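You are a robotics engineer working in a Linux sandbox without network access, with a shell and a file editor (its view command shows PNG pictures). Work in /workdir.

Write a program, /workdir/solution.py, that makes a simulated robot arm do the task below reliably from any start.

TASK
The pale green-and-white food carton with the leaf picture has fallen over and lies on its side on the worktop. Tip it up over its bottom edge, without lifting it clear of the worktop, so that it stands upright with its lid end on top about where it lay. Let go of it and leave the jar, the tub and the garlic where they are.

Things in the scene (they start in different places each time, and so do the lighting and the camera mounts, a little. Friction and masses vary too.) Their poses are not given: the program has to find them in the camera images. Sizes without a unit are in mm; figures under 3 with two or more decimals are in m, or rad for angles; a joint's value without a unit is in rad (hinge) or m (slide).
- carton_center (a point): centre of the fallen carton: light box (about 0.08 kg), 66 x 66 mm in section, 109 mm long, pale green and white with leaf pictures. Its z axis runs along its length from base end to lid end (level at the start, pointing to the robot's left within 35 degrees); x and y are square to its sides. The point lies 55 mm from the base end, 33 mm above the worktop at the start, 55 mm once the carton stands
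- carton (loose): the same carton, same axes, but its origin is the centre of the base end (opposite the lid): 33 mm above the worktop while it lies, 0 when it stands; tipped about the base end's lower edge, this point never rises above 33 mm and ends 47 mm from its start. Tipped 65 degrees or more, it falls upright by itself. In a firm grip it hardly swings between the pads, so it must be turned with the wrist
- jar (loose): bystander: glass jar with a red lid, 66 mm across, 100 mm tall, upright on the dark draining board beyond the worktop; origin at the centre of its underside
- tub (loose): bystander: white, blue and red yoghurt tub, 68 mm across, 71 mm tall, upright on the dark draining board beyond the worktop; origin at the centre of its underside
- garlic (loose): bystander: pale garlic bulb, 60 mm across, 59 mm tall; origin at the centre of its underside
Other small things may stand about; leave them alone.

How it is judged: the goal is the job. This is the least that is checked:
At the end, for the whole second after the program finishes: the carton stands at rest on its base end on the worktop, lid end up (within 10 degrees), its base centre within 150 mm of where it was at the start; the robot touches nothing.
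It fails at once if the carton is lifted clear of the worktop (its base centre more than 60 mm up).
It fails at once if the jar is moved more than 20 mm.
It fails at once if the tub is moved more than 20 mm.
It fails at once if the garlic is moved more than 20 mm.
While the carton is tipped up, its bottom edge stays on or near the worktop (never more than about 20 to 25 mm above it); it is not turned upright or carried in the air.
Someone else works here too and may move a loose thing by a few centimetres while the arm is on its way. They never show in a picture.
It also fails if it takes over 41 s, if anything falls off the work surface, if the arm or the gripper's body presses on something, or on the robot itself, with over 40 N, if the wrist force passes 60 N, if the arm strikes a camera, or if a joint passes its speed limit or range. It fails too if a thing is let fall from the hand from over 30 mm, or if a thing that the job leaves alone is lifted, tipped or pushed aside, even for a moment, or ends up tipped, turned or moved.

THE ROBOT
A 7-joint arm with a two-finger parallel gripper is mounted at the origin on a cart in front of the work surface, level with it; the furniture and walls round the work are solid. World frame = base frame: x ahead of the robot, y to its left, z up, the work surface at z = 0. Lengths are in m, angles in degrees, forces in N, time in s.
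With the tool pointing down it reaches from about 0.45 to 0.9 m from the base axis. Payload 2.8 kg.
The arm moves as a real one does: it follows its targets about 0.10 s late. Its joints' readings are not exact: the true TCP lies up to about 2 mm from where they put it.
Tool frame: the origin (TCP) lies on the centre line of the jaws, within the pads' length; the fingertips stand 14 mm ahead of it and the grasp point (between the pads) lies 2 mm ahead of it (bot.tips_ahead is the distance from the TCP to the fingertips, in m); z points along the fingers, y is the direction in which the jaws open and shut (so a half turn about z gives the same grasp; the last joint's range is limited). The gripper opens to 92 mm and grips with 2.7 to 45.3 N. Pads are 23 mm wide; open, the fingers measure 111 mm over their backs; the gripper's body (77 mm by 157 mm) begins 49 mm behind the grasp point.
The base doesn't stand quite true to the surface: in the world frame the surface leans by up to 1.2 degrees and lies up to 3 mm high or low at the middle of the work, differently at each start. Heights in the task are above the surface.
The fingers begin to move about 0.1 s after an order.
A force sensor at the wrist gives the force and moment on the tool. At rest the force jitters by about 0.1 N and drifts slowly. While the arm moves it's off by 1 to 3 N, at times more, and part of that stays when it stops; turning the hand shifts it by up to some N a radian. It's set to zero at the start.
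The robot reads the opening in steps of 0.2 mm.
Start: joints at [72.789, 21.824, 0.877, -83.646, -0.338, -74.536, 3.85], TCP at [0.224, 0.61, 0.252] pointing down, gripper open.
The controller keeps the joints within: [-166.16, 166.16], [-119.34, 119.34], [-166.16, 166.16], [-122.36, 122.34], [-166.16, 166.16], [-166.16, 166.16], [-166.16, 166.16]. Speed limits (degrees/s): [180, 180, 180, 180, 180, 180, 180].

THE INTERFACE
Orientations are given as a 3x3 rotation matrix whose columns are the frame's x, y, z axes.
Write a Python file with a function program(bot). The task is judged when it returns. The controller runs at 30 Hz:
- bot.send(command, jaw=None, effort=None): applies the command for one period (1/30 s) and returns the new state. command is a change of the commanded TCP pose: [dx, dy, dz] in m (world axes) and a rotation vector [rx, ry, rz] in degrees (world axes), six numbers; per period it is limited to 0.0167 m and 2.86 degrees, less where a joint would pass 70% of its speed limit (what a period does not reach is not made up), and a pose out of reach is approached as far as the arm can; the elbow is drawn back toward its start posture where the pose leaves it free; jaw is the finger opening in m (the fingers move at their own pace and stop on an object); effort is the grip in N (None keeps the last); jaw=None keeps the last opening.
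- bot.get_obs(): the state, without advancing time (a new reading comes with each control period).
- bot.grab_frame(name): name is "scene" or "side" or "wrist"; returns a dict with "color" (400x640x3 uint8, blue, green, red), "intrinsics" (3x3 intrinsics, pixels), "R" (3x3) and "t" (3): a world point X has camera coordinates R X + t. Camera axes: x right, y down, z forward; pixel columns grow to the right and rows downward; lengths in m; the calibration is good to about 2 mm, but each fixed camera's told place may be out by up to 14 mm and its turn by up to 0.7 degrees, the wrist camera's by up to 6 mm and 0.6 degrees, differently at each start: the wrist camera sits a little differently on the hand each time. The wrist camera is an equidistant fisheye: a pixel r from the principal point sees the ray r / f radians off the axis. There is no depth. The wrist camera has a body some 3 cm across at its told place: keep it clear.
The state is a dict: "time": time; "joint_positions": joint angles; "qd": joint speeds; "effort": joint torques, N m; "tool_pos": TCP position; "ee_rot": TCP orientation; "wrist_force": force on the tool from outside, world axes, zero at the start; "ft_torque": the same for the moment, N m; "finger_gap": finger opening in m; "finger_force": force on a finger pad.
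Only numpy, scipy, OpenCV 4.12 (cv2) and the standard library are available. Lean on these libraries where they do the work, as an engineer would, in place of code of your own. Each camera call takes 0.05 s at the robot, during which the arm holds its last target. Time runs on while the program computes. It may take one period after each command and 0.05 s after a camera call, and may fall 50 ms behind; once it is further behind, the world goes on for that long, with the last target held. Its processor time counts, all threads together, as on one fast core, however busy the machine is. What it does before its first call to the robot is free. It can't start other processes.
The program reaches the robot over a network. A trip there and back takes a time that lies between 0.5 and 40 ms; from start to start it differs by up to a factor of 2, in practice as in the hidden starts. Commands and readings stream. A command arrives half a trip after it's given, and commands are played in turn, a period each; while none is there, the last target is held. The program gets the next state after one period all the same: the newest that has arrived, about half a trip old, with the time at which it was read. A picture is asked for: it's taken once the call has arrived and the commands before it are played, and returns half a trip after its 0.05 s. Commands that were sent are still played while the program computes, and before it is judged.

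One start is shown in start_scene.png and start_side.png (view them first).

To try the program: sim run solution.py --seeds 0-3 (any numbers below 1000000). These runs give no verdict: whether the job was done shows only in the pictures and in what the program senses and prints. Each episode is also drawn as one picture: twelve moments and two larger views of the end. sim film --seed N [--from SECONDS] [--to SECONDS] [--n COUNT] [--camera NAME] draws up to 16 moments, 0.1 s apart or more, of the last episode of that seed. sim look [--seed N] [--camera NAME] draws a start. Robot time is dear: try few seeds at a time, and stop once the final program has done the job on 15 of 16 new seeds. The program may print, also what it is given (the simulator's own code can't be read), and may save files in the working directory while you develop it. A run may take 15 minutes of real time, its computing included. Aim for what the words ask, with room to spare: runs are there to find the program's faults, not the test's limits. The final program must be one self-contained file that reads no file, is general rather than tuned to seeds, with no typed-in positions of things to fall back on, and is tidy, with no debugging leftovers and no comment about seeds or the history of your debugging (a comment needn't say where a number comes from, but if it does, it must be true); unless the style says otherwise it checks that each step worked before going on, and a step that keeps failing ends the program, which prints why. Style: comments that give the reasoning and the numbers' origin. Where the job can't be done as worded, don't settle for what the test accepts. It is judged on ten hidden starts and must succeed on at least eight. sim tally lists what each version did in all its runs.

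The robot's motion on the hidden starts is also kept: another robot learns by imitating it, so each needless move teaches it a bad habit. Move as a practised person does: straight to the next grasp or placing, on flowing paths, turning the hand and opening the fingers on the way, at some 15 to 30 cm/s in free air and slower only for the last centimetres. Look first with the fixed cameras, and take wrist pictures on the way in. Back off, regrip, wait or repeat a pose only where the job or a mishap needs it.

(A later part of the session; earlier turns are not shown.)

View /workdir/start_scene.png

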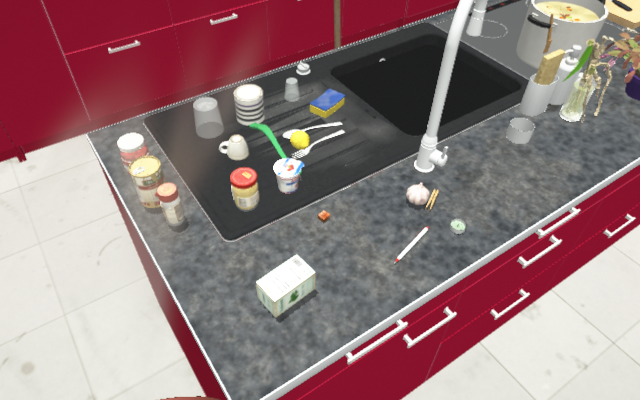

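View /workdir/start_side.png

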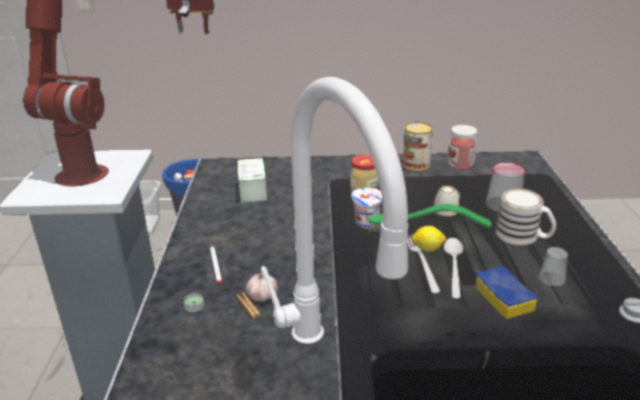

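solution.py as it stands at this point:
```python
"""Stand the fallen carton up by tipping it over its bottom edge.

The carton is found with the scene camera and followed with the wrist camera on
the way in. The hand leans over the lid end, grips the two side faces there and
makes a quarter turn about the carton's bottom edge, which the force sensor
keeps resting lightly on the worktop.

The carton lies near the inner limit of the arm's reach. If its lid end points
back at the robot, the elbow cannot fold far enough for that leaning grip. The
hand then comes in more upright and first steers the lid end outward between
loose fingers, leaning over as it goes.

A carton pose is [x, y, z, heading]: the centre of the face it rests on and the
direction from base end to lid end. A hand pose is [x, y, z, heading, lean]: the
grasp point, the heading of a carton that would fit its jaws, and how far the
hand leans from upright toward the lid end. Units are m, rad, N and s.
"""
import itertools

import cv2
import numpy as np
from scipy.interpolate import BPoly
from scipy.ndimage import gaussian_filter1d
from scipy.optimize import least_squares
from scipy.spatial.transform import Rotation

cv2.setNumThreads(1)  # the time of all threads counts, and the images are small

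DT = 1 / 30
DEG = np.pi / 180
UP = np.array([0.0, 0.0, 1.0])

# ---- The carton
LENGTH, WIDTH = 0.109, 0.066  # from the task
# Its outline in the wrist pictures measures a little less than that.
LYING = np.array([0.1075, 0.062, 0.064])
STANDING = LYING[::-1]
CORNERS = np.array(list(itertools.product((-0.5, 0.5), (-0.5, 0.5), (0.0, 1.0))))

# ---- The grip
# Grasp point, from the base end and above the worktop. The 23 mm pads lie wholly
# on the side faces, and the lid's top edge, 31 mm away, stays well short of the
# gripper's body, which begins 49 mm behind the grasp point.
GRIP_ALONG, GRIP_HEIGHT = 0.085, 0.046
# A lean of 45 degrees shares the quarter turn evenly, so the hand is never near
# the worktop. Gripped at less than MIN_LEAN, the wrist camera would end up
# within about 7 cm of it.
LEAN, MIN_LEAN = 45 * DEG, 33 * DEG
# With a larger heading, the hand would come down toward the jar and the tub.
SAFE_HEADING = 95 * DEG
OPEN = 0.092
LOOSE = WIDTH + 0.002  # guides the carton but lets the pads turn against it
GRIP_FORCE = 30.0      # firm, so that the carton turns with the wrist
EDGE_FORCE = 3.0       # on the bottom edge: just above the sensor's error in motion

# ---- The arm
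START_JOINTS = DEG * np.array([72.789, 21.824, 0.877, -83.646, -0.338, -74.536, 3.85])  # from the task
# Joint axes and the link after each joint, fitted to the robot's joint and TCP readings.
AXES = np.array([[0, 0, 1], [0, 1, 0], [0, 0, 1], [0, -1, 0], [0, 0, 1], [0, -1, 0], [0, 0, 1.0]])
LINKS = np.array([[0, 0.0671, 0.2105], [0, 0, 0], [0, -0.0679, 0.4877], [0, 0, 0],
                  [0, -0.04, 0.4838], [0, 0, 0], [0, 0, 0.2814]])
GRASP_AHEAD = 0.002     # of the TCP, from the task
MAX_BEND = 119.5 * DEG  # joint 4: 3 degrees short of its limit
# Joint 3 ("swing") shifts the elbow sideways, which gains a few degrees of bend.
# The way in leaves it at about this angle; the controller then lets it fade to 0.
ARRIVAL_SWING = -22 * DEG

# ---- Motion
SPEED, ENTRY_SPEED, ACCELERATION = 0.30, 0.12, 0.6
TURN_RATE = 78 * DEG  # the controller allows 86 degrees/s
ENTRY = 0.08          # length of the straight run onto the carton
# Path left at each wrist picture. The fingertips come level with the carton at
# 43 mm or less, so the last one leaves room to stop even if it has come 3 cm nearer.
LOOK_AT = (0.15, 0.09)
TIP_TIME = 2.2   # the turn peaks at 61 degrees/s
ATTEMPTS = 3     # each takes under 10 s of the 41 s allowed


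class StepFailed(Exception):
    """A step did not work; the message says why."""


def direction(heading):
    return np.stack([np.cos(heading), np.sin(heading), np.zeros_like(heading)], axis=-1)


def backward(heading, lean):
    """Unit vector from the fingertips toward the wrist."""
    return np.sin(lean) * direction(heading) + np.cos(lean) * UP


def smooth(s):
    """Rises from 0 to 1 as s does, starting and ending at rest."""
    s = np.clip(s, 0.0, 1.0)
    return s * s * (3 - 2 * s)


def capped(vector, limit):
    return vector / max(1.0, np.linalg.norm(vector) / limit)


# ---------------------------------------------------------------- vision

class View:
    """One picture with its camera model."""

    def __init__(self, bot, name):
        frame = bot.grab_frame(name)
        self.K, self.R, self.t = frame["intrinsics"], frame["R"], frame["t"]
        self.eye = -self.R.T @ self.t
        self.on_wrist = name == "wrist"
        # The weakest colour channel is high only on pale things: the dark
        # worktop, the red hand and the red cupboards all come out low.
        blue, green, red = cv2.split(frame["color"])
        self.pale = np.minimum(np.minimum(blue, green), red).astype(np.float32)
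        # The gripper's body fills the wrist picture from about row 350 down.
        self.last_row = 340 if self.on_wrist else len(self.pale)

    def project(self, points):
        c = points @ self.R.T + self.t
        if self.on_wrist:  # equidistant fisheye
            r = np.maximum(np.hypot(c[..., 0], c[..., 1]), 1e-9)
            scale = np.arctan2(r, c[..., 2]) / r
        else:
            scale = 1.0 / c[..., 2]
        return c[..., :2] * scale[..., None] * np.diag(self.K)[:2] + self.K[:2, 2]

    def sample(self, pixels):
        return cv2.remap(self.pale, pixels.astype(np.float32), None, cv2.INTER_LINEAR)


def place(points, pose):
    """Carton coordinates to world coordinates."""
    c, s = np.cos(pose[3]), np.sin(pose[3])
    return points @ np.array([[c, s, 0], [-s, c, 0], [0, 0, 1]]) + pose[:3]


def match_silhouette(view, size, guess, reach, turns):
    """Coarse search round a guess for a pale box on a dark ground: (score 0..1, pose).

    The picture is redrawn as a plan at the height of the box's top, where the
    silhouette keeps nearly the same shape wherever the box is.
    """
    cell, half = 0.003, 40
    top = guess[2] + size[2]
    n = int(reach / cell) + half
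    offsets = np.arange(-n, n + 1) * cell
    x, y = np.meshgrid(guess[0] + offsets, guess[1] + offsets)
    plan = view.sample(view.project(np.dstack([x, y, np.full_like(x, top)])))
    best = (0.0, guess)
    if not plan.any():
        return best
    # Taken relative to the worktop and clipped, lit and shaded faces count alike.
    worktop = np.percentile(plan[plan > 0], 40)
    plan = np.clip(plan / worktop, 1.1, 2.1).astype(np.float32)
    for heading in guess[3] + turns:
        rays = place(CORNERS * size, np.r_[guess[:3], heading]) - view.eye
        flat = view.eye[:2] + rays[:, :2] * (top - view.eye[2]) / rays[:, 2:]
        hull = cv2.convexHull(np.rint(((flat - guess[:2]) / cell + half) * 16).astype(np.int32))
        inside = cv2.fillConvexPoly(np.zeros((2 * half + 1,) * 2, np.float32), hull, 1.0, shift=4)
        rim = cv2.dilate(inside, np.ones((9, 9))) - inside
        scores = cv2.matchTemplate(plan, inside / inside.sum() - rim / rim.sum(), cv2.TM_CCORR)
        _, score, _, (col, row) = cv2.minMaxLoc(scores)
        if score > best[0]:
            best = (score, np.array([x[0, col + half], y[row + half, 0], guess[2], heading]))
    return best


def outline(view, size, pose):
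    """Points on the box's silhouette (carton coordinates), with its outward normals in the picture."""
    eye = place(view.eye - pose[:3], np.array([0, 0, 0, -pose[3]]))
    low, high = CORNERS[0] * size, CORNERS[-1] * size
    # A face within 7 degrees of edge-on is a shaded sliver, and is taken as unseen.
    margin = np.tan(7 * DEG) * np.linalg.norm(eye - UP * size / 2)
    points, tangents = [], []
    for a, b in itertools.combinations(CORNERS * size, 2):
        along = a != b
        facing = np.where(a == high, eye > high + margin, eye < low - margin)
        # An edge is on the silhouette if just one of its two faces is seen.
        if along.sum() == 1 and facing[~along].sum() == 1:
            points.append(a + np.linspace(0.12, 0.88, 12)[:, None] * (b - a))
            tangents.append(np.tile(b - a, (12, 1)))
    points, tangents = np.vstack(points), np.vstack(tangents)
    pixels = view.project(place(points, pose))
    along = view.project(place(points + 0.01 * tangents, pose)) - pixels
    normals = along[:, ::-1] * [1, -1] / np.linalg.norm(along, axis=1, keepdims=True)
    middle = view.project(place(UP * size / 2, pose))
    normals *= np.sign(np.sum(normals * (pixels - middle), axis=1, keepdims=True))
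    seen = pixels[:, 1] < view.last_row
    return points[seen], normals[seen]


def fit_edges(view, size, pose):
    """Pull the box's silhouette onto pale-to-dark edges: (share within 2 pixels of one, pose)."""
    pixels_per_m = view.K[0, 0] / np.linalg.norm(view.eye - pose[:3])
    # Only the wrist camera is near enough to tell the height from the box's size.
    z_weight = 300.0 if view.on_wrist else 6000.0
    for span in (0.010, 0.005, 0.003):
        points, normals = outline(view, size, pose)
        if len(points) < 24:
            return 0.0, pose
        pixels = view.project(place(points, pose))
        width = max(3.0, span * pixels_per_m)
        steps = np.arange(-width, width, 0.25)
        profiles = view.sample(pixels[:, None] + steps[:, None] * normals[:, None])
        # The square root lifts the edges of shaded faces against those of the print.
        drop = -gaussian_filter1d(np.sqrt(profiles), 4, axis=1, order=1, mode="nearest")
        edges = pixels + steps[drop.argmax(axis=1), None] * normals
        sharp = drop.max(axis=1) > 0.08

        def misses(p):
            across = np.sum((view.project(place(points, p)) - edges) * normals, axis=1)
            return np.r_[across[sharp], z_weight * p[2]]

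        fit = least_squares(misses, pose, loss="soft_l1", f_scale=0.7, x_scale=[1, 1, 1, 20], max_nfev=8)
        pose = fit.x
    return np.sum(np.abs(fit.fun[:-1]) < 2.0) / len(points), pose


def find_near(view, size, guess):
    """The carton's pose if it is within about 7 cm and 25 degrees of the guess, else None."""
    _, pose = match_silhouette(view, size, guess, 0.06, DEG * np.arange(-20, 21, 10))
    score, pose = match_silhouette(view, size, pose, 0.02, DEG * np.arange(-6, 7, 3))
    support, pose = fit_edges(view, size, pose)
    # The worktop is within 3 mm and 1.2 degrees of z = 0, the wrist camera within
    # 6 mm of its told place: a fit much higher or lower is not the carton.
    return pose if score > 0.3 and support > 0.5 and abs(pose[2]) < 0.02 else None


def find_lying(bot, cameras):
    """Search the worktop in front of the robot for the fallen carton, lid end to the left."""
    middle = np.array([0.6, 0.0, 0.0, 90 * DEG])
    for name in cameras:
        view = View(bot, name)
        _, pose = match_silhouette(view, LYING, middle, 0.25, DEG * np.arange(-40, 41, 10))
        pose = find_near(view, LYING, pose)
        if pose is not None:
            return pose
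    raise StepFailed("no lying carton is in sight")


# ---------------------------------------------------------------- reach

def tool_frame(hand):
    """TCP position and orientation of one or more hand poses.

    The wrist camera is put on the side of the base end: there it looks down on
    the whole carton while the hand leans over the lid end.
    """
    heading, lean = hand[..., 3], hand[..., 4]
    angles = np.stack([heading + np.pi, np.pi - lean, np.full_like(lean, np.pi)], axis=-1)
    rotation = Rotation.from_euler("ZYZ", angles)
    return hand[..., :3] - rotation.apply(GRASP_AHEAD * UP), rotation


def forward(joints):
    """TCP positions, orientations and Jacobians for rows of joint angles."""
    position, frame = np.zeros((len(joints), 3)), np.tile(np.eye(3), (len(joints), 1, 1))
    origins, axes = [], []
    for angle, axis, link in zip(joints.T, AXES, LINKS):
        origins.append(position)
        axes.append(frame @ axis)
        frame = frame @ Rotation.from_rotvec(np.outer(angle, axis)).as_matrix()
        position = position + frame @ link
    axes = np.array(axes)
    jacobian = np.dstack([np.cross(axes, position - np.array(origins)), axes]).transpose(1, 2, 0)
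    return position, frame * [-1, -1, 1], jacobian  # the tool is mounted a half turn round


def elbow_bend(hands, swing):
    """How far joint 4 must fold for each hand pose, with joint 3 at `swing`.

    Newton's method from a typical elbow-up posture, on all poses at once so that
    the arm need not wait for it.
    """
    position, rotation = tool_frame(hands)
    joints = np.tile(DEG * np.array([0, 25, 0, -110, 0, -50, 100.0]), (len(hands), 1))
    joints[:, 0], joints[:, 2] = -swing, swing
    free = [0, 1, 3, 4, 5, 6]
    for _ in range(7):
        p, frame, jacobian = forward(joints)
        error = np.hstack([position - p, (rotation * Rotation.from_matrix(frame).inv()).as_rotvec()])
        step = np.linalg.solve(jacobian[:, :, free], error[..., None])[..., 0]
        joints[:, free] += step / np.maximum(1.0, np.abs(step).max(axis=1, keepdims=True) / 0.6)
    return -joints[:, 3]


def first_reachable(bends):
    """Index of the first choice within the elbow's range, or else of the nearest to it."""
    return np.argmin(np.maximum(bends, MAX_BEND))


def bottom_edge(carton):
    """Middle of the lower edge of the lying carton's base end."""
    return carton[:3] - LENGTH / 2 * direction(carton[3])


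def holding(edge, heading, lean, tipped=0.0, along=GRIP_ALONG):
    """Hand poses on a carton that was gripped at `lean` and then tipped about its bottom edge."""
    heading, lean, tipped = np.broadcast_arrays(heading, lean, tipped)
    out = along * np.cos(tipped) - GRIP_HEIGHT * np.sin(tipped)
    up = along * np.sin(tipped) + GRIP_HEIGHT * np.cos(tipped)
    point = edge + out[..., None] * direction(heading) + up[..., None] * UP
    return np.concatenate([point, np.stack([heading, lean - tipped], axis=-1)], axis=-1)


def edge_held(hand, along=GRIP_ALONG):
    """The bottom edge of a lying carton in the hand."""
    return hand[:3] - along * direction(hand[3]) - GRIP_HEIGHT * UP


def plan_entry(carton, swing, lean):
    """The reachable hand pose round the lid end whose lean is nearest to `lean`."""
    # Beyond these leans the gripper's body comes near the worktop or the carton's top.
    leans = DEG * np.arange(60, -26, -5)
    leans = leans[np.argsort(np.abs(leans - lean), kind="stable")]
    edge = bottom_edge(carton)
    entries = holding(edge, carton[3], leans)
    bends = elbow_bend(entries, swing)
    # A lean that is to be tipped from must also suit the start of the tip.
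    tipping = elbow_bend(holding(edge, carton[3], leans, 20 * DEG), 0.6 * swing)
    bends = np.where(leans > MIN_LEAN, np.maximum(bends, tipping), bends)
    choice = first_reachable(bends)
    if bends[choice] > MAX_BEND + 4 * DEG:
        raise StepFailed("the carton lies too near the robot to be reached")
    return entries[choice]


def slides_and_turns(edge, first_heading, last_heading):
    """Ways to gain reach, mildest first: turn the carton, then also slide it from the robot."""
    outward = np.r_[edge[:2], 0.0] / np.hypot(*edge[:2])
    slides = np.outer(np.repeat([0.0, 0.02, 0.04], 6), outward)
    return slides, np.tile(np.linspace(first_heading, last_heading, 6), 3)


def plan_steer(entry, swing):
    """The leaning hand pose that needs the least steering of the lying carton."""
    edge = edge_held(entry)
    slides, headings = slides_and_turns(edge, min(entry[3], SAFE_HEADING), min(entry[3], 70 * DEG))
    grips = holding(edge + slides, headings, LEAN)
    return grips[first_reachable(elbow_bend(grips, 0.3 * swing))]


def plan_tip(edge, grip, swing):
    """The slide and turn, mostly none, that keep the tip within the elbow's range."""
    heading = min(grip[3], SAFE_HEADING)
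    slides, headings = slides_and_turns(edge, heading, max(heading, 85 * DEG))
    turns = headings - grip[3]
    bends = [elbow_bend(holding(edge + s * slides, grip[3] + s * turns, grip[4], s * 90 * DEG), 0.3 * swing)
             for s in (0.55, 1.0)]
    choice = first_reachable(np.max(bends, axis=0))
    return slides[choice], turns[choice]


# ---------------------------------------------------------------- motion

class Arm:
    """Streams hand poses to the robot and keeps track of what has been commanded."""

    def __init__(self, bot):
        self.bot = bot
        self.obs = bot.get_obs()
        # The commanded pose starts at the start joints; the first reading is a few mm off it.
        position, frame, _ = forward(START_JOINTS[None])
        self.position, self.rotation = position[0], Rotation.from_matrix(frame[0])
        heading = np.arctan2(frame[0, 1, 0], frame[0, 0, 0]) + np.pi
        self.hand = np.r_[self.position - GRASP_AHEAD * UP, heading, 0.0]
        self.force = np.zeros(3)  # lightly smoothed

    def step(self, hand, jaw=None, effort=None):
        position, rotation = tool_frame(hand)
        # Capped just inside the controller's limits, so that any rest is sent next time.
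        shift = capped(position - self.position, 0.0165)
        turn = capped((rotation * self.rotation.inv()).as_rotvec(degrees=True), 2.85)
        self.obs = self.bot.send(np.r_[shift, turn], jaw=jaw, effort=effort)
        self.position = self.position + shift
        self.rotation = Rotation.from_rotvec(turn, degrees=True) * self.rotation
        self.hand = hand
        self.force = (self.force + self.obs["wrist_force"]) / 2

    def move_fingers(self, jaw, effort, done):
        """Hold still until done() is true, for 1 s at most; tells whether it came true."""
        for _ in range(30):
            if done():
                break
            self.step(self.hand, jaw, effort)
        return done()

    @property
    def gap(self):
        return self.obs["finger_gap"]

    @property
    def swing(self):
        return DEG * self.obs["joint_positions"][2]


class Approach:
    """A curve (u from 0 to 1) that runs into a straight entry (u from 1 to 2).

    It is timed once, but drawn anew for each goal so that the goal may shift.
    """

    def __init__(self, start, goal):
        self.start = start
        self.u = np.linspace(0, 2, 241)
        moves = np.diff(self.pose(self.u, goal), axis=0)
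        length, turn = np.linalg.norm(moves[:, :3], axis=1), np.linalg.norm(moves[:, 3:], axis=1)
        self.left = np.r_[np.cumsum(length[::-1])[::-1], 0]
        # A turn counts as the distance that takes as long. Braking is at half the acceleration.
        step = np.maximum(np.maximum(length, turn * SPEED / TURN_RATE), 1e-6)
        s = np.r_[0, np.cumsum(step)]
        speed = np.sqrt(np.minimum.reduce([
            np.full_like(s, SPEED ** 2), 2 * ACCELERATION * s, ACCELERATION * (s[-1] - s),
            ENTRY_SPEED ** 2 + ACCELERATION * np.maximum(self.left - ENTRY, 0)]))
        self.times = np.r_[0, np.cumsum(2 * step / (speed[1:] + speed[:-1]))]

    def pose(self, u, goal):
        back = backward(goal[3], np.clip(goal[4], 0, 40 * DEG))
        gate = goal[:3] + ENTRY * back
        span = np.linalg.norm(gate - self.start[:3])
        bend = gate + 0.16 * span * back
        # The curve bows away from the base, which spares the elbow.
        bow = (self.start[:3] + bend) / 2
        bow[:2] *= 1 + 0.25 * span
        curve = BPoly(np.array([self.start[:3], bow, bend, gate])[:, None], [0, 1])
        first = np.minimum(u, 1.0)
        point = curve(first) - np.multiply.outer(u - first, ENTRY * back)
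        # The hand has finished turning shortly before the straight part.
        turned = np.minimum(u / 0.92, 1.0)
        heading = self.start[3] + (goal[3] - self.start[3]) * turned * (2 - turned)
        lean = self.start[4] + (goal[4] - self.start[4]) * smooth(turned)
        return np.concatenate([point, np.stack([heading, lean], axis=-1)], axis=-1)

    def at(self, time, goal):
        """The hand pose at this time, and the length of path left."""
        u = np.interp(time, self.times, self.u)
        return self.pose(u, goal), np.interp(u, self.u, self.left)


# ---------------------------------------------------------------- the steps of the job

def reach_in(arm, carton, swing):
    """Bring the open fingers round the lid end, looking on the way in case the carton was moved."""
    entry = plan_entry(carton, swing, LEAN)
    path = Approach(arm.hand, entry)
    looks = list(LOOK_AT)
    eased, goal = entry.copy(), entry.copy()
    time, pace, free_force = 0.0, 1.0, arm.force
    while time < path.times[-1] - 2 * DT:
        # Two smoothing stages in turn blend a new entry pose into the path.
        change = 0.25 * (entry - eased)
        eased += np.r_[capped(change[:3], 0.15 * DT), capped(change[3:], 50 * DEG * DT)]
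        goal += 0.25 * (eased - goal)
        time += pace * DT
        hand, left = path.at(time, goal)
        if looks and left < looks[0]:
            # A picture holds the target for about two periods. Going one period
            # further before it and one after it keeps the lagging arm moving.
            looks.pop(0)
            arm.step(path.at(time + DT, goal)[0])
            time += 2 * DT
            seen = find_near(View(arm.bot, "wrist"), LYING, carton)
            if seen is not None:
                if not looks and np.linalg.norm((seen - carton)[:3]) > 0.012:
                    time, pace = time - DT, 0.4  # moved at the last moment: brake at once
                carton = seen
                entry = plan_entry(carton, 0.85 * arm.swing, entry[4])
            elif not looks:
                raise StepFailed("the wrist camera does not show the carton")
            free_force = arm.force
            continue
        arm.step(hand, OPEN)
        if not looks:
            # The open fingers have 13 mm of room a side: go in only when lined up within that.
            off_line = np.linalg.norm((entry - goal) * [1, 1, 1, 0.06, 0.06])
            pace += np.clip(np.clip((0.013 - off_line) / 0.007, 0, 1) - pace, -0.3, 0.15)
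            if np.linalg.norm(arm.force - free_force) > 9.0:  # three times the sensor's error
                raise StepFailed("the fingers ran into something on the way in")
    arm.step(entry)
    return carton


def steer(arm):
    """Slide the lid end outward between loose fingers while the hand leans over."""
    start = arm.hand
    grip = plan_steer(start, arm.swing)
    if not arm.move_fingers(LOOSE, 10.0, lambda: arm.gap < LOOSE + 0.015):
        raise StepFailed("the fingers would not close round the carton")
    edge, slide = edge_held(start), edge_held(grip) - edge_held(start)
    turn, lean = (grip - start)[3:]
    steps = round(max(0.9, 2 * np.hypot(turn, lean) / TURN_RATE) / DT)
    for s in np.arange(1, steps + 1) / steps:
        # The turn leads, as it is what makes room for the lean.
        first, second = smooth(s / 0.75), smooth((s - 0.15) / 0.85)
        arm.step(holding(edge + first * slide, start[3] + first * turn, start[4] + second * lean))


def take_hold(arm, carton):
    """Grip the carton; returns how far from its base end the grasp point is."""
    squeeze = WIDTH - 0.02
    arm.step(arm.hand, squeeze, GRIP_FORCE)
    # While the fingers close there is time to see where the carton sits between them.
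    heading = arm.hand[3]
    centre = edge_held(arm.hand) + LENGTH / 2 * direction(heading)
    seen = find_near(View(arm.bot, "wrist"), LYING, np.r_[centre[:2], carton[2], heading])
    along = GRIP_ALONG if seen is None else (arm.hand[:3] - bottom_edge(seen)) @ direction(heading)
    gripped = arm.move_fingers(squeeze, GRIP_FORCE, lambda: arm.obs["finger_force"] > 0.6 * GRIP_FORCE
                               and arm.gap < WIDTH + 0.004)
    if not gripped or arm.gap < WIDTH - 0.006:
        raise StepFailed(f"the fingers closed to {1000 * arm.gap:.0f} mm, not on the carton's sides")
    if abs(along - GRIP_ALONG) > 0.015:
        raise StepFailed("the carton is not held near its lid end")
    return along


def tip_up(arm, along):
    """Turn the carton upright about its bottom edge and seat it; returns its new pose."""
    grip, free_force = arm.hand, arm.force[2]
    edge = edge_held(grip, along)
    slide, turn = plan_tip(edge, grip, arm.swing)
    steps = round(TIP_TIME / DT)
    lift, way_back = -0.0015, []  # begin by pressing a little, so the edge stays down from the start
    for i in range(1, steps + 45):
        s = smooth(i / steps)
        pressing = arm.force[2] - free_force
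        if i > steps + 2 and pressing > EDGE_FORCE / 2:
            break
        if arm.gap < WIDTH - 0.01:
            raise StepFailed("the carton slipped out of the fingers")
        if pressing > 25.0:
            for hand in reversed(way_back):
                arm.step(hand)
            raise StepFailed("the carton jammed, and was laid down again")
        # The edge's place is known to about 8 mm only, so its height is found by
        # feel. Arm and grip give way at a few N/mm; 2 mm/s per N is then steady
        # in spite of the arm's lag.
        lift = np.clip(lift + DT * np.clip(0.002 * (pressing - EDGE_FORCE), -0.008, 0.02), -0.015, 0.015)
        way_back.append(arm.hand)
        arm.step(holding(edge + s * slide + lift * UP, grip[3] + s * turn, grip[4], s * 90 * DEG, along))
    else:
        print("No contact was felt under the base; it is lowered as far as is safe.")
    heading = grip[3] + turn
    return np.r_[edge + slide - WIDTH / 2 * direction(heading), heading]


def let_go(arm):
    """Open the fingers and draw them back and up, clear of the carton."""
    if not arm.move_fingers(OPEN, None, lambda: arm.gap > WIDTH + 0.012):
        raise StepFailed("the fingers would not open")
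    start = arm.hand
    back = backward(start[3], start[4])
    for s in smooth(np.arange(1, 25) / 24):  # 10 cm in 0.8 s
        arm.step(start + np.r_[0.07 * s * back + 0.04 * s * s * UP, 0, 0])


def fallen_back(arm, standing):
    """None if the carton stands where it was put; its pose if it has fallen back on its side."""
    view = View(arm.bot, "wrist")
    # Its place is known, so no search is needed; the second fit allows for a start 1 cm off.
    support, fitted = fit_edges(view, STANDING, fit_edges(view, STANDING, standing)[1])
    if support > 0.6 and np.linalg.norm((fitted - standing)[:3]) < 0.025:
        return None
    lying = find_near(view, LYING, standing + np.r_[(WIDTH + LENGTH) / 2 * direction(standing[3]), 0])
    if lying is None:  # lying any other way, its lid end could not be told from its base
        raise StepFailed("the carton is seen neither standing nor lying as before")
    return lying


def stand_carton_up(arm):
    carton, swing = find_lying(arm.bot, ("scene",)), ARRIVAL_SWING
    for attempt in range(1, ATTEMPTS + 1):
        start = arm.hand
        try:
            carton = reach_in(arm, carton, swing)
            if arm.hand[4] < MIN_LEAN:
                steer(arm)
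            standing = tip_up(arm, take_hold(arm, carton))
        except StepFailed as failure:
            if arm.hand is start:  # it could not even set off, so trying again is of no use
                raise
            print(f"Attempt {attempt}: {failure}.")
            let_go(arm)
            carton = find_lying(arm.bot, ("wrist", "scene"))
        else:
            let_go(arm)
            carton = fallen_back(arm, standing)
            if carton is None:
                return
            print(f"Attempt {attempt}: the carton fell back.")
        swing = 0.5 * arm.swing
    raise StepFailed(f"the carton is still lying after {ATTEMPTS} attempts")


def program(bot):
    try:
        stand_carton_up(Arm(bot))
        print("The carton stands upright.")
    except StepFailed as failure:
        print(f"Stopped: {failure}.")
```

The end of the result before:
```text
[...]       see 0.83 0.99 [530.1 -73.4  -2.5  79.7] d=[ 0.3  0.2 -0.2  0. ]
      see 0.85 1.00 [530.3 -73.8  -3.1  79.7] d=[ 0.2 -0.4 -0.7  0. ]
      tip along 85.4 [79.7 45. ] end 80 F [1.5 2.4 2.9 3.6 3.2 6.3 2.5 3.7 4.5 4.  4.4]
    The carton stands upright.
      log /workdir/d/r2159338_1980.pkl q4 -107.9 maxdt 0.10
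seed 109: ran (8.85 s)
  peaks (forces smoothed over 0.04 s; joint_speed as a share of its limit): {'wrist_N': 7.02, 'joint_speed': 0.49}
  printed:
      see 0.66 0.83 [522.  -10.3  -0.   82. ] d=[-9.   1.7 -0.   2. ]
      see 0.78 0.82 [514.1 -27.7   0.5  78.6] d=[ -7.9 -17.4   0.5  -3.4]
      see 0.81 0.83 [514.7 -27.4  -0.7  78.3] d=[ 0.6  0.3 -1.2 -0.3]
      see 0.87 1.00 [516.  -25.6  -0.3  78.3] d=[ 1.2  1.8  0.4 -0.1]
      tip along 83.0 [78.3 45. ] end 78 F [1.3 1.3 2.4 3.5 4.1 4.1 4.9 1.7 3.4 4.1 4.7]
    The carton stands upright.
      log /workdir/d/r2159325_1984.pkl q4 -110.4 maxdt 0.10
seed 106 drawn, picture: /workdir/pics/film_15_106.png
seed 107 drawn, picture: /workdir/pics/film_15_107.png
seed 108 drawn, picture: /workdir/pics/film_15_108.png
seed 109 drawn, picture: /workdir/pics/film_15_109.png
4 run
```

```bash
cd /workdir; sed -i 's/^EDGE_FORCE = 3.0 .*/EDGE_FORCE = 4.0       # on the bottom edge: just above the sensor'"'"'s 1 to 3 N of error in motion/; s/-0.008, 0.02), -0.015/-0.01, 0.02), -0.015/' solution.py; grep -n "EDGE_FORCE" solution.py; sim run solution.py --seeds 200-207
```

```text
54:EDGE_FORCE = 4.0       # on the bottom edge: just above the sensor's 1 to 3 N of error in motion
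527:        if i > steps + 2 and pressing > EDGE_FORCE / 2:
538:        lift = np.clip(lift + DT * np.clip(0.002 * (pressing - EDGE_FORCE), -0.01, 0.02), -0.015, 0.015)
seed 200: ran (9.09 s)
  peaks (forces smoothed over 0.04 s; joint_speed as a share of its limit): {'wrist_N': 6.44, 'joint_speed': 0.46}
  printed:
    The carton stands upright.
seed 201: ran (8.89 s)
  peaks (forces smoothed over 0.04 s; joint_speed as a share of its limit): {'wrist_N': 7.75, 'joint_speed': 0.51}
  printed:
    The carton stands upright.
seed 202: ran (9.81 s)
  peaks (forces smoothed over 0.04 s; joint_speed as a share of its limit): {'wrist_N': 10.31, 'joint_speed': 0.49}
  printed:
    The carton stands upright.
seed 203: ran (9.39 s)
  peaks (forces smoothed over 0.04 s; joint_speed as a share of its limit): {'wrist_N': 7.74, 'joint_speed': 0.46}; upsets: ['carton was moved 23 mm at 3.2 s']
  printed:
    The carton stands upright.
seed 204: ran (9.91 s)
  peaks (forces smoothed over 0.04 s; joint_speed as a share of its limit): {'wrist_N': 8.88, 'joint_speed': 0.46}
  printed:
    The carton stands upright.
seed 205: ran (9.4 s)
  peaks (forces smoothed over 0.04 s; joint_speed as a share of its limit): {'wrist_N': 6.05, 'joint_speed': 0.42}; upsets: ['carton was moved 21 mm at 3.0 s']
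  printed:
    The carton stands upright.
seed 206: ran (9.27 s)
  peaks (forces smoothed over 0.04 s; joint_speed as a share of its limit): {'wrist_N': 9.11, 'joint_speed': 0.45}; upsets: ['carton was moved 22 mm at 3.1 s']
  printed:
    The carton stands upright.
seed 207: ran (8.81 s)
  peaks (forces smoothed over 0.04 s; joint_speed as a share of its limit): {'wrist_N': 7.38, 'joint_speed': 0.47}; upsets: ['carton was moved 16 mm at 2.5 s']
  printed:
    The carton stands upright.
seed 200 drawn, picture: /workdir/pics/film_23_200.png
seed 201 drawn, picture: /workdir/pics/film_23_201.png
seed 202 drawn, picture: /workdir/pics/film_23_202.png
seed 203 drawn, picture: /workdir/pics/film_23_203.png
seed 204 drawn, picture: /workdir/pics/film_23_204.png
seed 205 drawn, picture: /workdir/pics/film_23_205.png
seed 206 drawn, picture: /workdir/pics/film_23_206.png
seed 207 drawn, picture: /workdir/pics/film_23_207.png
8 run
```

```bash
cd /workdir; sim run solution.py --seeds 208-215; python3 -c "
import cv2,glob,numpy as np
I=[cv2.imread(glob.glob('pics/film_*_%d.png'%s)[0]) for s in range(200,216)]
T=[cv2.resize(i[675:],(640,240),interpolation=3) for i in I]
cv2.imwrite('a.png',np.vstack([np.hstack((T+[T[0]*0]*2)[k:k+3]) for k in range(0,16,3)]))
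T=[np.hstack([i[:225,:300],i[450:675,900:]]) for i in I]
cv2.imwrite('b.png',np.vstack([np.hstack((T+[T[0]*0]*2)[k:k+3]) for k in range(0,16,3)]))
"; sim film --seed 202 --from 2.8 --to 9 --n 16 --camera side
```

View /workdir/a.png

View /workdir/b.png

```text
seed 208: ran (8.85 s)
  peaks (forces smoothed over 0.04 s; joint_speed as a share of its limit): {'wrist_N': 9.99, 'joint_speed': 0.42}
  printed:
    The carton stands upright.
seed 209: ran (9.08 s)
  peaks (forces smoothed over 0.04 s; joint_speed as a share of its limit): {'wrist_N': 6.54, 'joint_speed': 0.46}
  printed:
    The carton stands upright.
seed 210: ran (9.02 s)
  peaks (forces smoothed over 0.04 s; joint_speed as a share of its limit): {'wrist_N': 10.13, 'joint_speed': 0.48}; upsets: ['carton was moved 23 mm at 2.7 s']
  printed:
    The carton stands upright.
seed 211: ran (10.04 s)
  peaks (forces smoothed over 0.04 s; joint_speed as a share of its limit): {'wrist_N': 8.27, 'joint_speed': 0.43}; upsets: ['carton was moved 22 mm at 2.7 s']
  printed:
    The carton stands upright.
seed 212: ran (9.98 s)
  peaks (forces smoothed over 0.04 s; joint_speed as a share of its limit): {'wrist_N': 14.5, 'joint_speed': 0.44}
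  printed:
    The carton stands upright.
seed 213: ran (8.9 s)
  peaks (forces smoothed over 0.04 s; joint_speed as a share of its limit): {'wrist_N': 7.54, 'joint_speed': 0.45}
  printed:
    The carton stands upright.
seed 214: ran (10.27 s)
  peaks (forces smoothed over 0.04 s; joint_speed as a share of its limit): {'wrist_N': 9.6, 'joint_speed': 0.47}; upsets: ['carton was moved 24 mm at 2.4 s']
  printed:
    The carton stands upright.
seed 215: ran (9.86 s)
  peaks (forces smoothed over 0.04 s; joint_speed as a share of its limit): {'wrist_N': 8.39, 'joint_speed': 0.44}; upsets: ['carton was moved 25 mm at 2.6 s']
  printed:
    The carton stands upright.
seed 208 drawn, picture: /workdir/pics/film_31_208.png
seed 209 drawn, picture: /workdir/pics/film_31_209.png
seed 210 drawn, picture: /workdir/pics/film_31_210.png
seed 211 drawn, picture: /workdir/pics/film_31_211.png
seed 212 drawn, picture: /workdir/pics/film_31_212.png
seed 213 drawn, picture: /workdir/pics/film_31_213.png
seed 214 drawn, picture: /workdir/pics/film_31_214.png
seed 215 drawn, picture: /workdir/pics/film_31_215.png
8 run
picture: /workdir/pics/part_0_202.png
```

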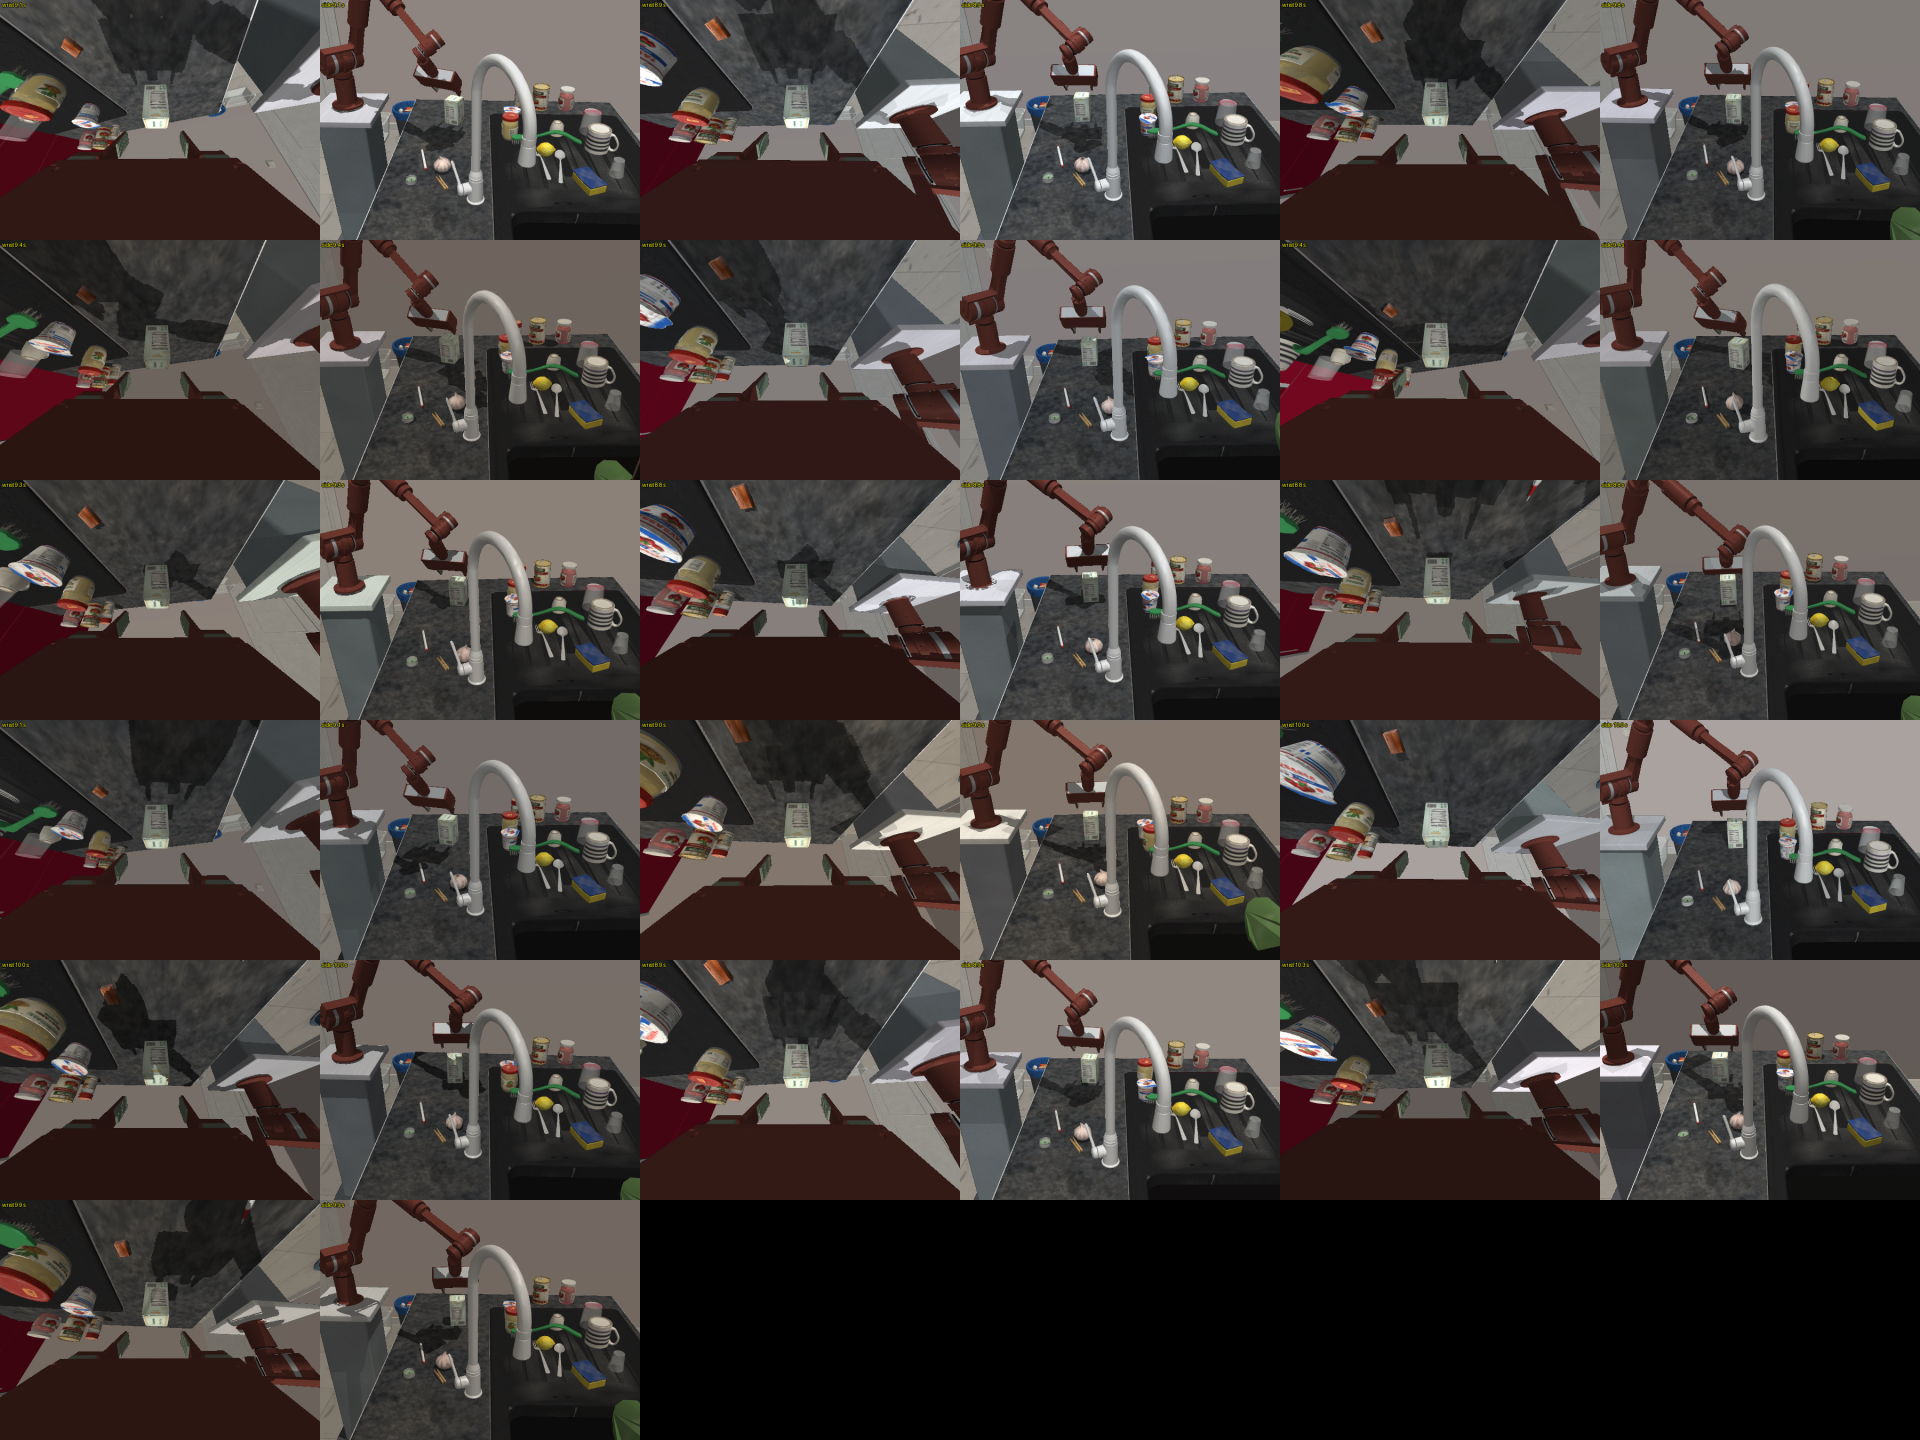

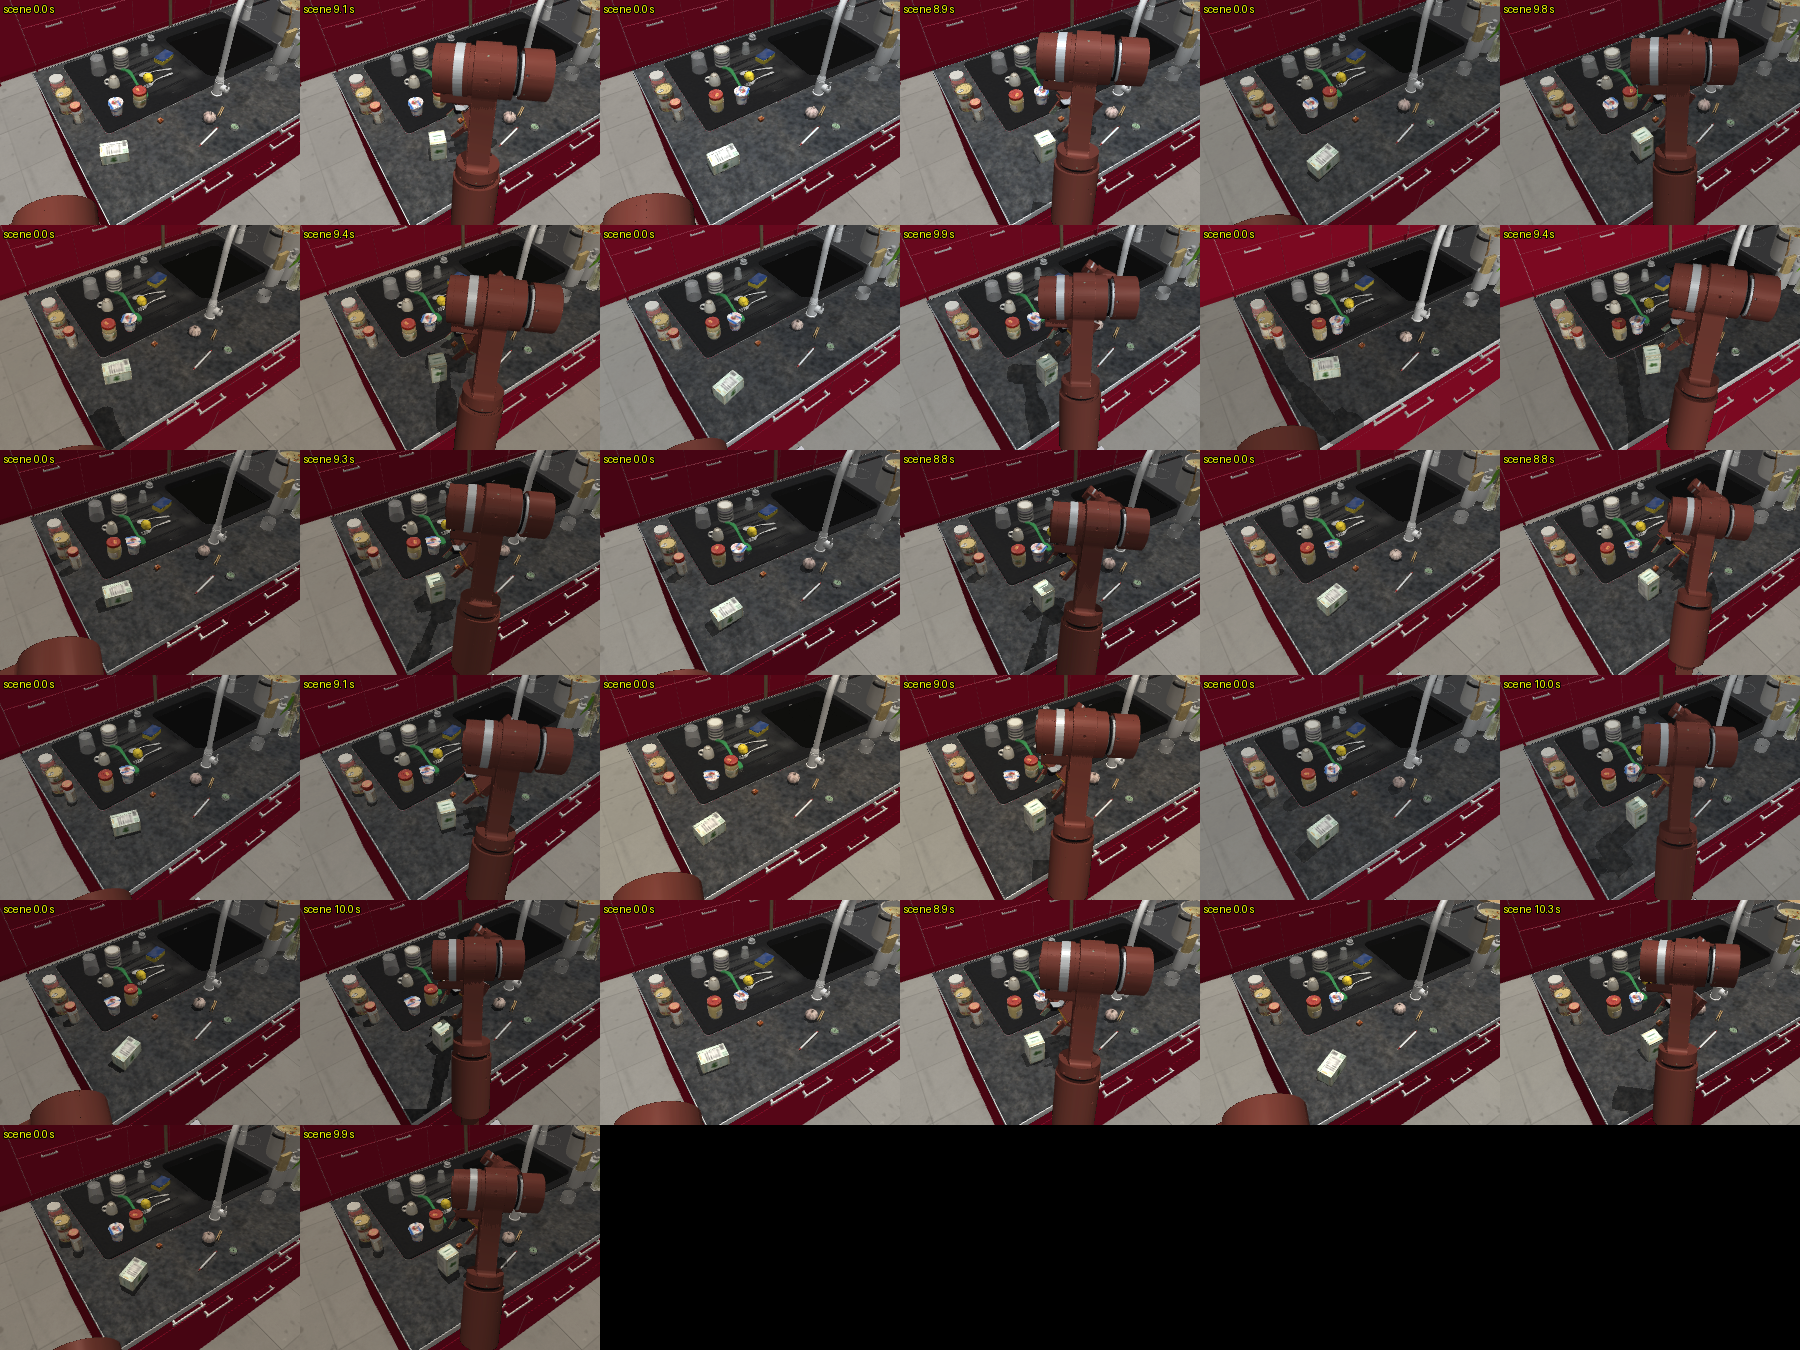

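```bash
cd /workdir; sim film --seed 212 --from 3.0 --to 8.6 --n 16 --camera side; sim tally | tail -15; grep -n -i "seed\|debug\|note" solution.py; python3 -m pyflakes solution.py 2>&1 | head -3
```

View /workdir/pics/part_0_202.png

```text
picture: /workdir/pics/part_1_212.png
version 1, probe.py: 1 runs, on seeds 0; peak wrist force 0 N, highest fall 0 mm, largest shift of a thing to be left alone 0 mm
version 2, probe.py: 1 runs, on seeds 0; peak wrist force 1 N, highest fall 0 mm, largest shift of a thing to be left alone 0 mm
version 3, dev.py: 2 runs, on seeds 0,12; peak wrist force 8 N, highest fall 0 mm, largest shift of a thing to be left alone 0 mm
version 4, dev.py: 6 runs, on seeds 100-105; peak wrist force 17 N, highest fall 1 mm, largest shift of a thing to be left alone 0 mm
version 5, dev.py: 5 runs, on seeds 102,106-109; peak wrist force 9 N, highest fall 0 mm, largest shift of a thing to be left alone 0 mm
version 6, solution.py as it stands: 16 runs, on seeds 200-215; peak wrist force 14 N, highest fall 0 mm, largest shift of a thing to be left alone 0 mm
```

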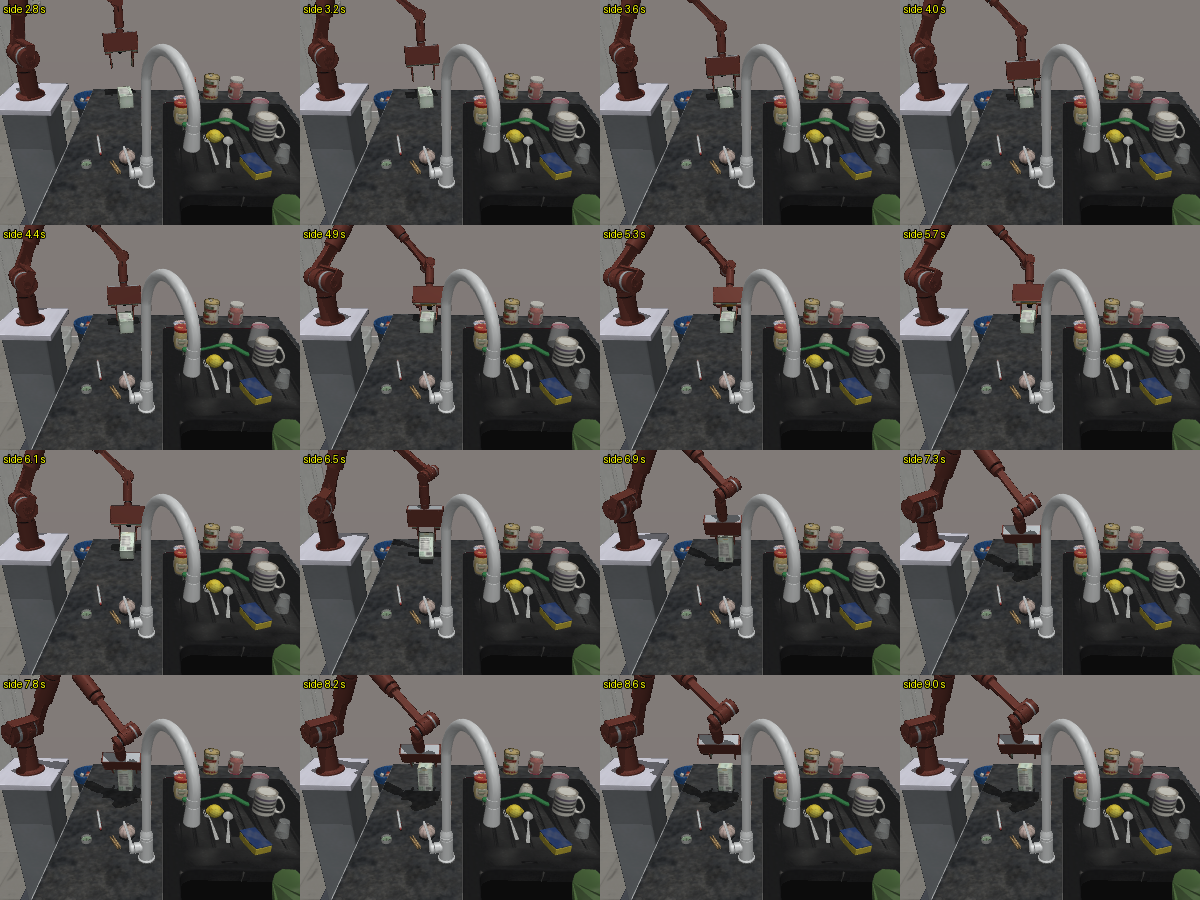

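View /workdir/pics/part_1_212.png

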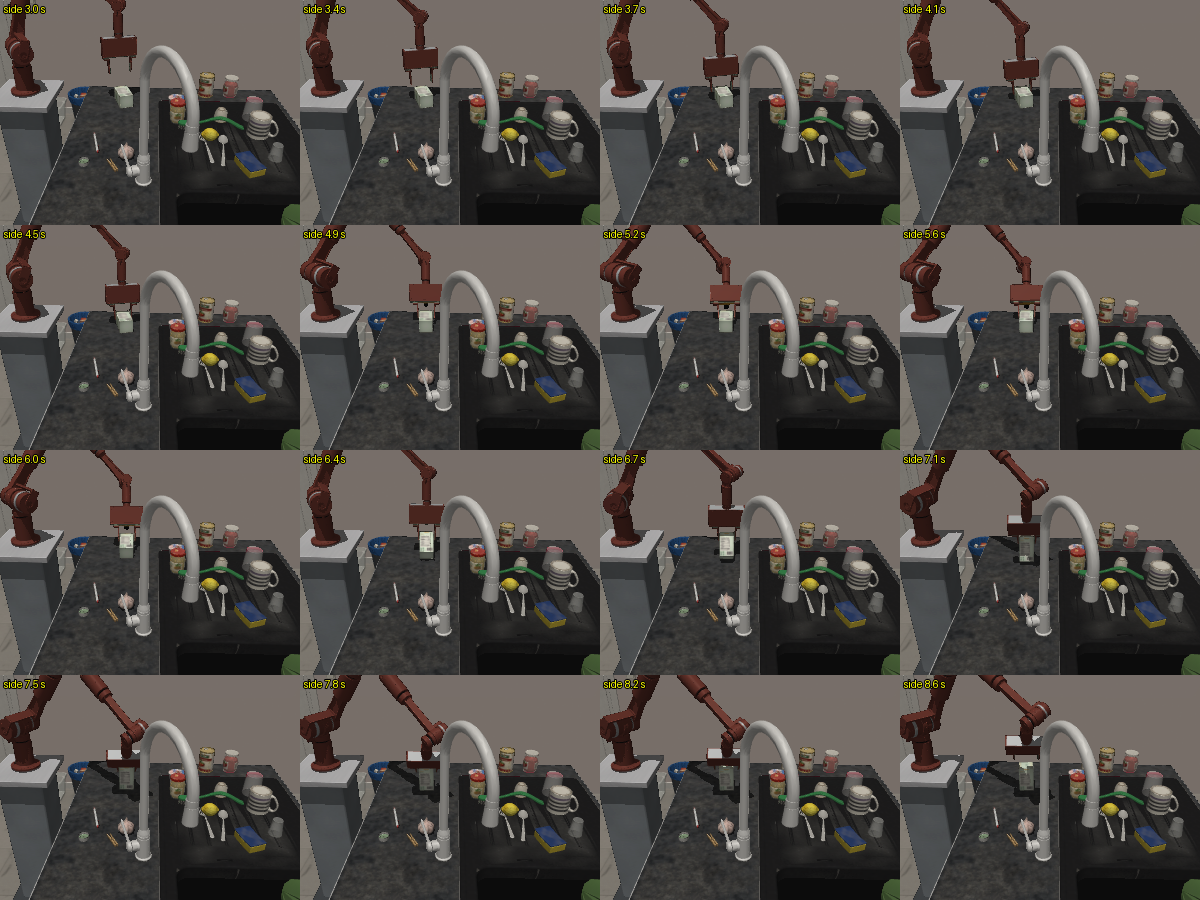

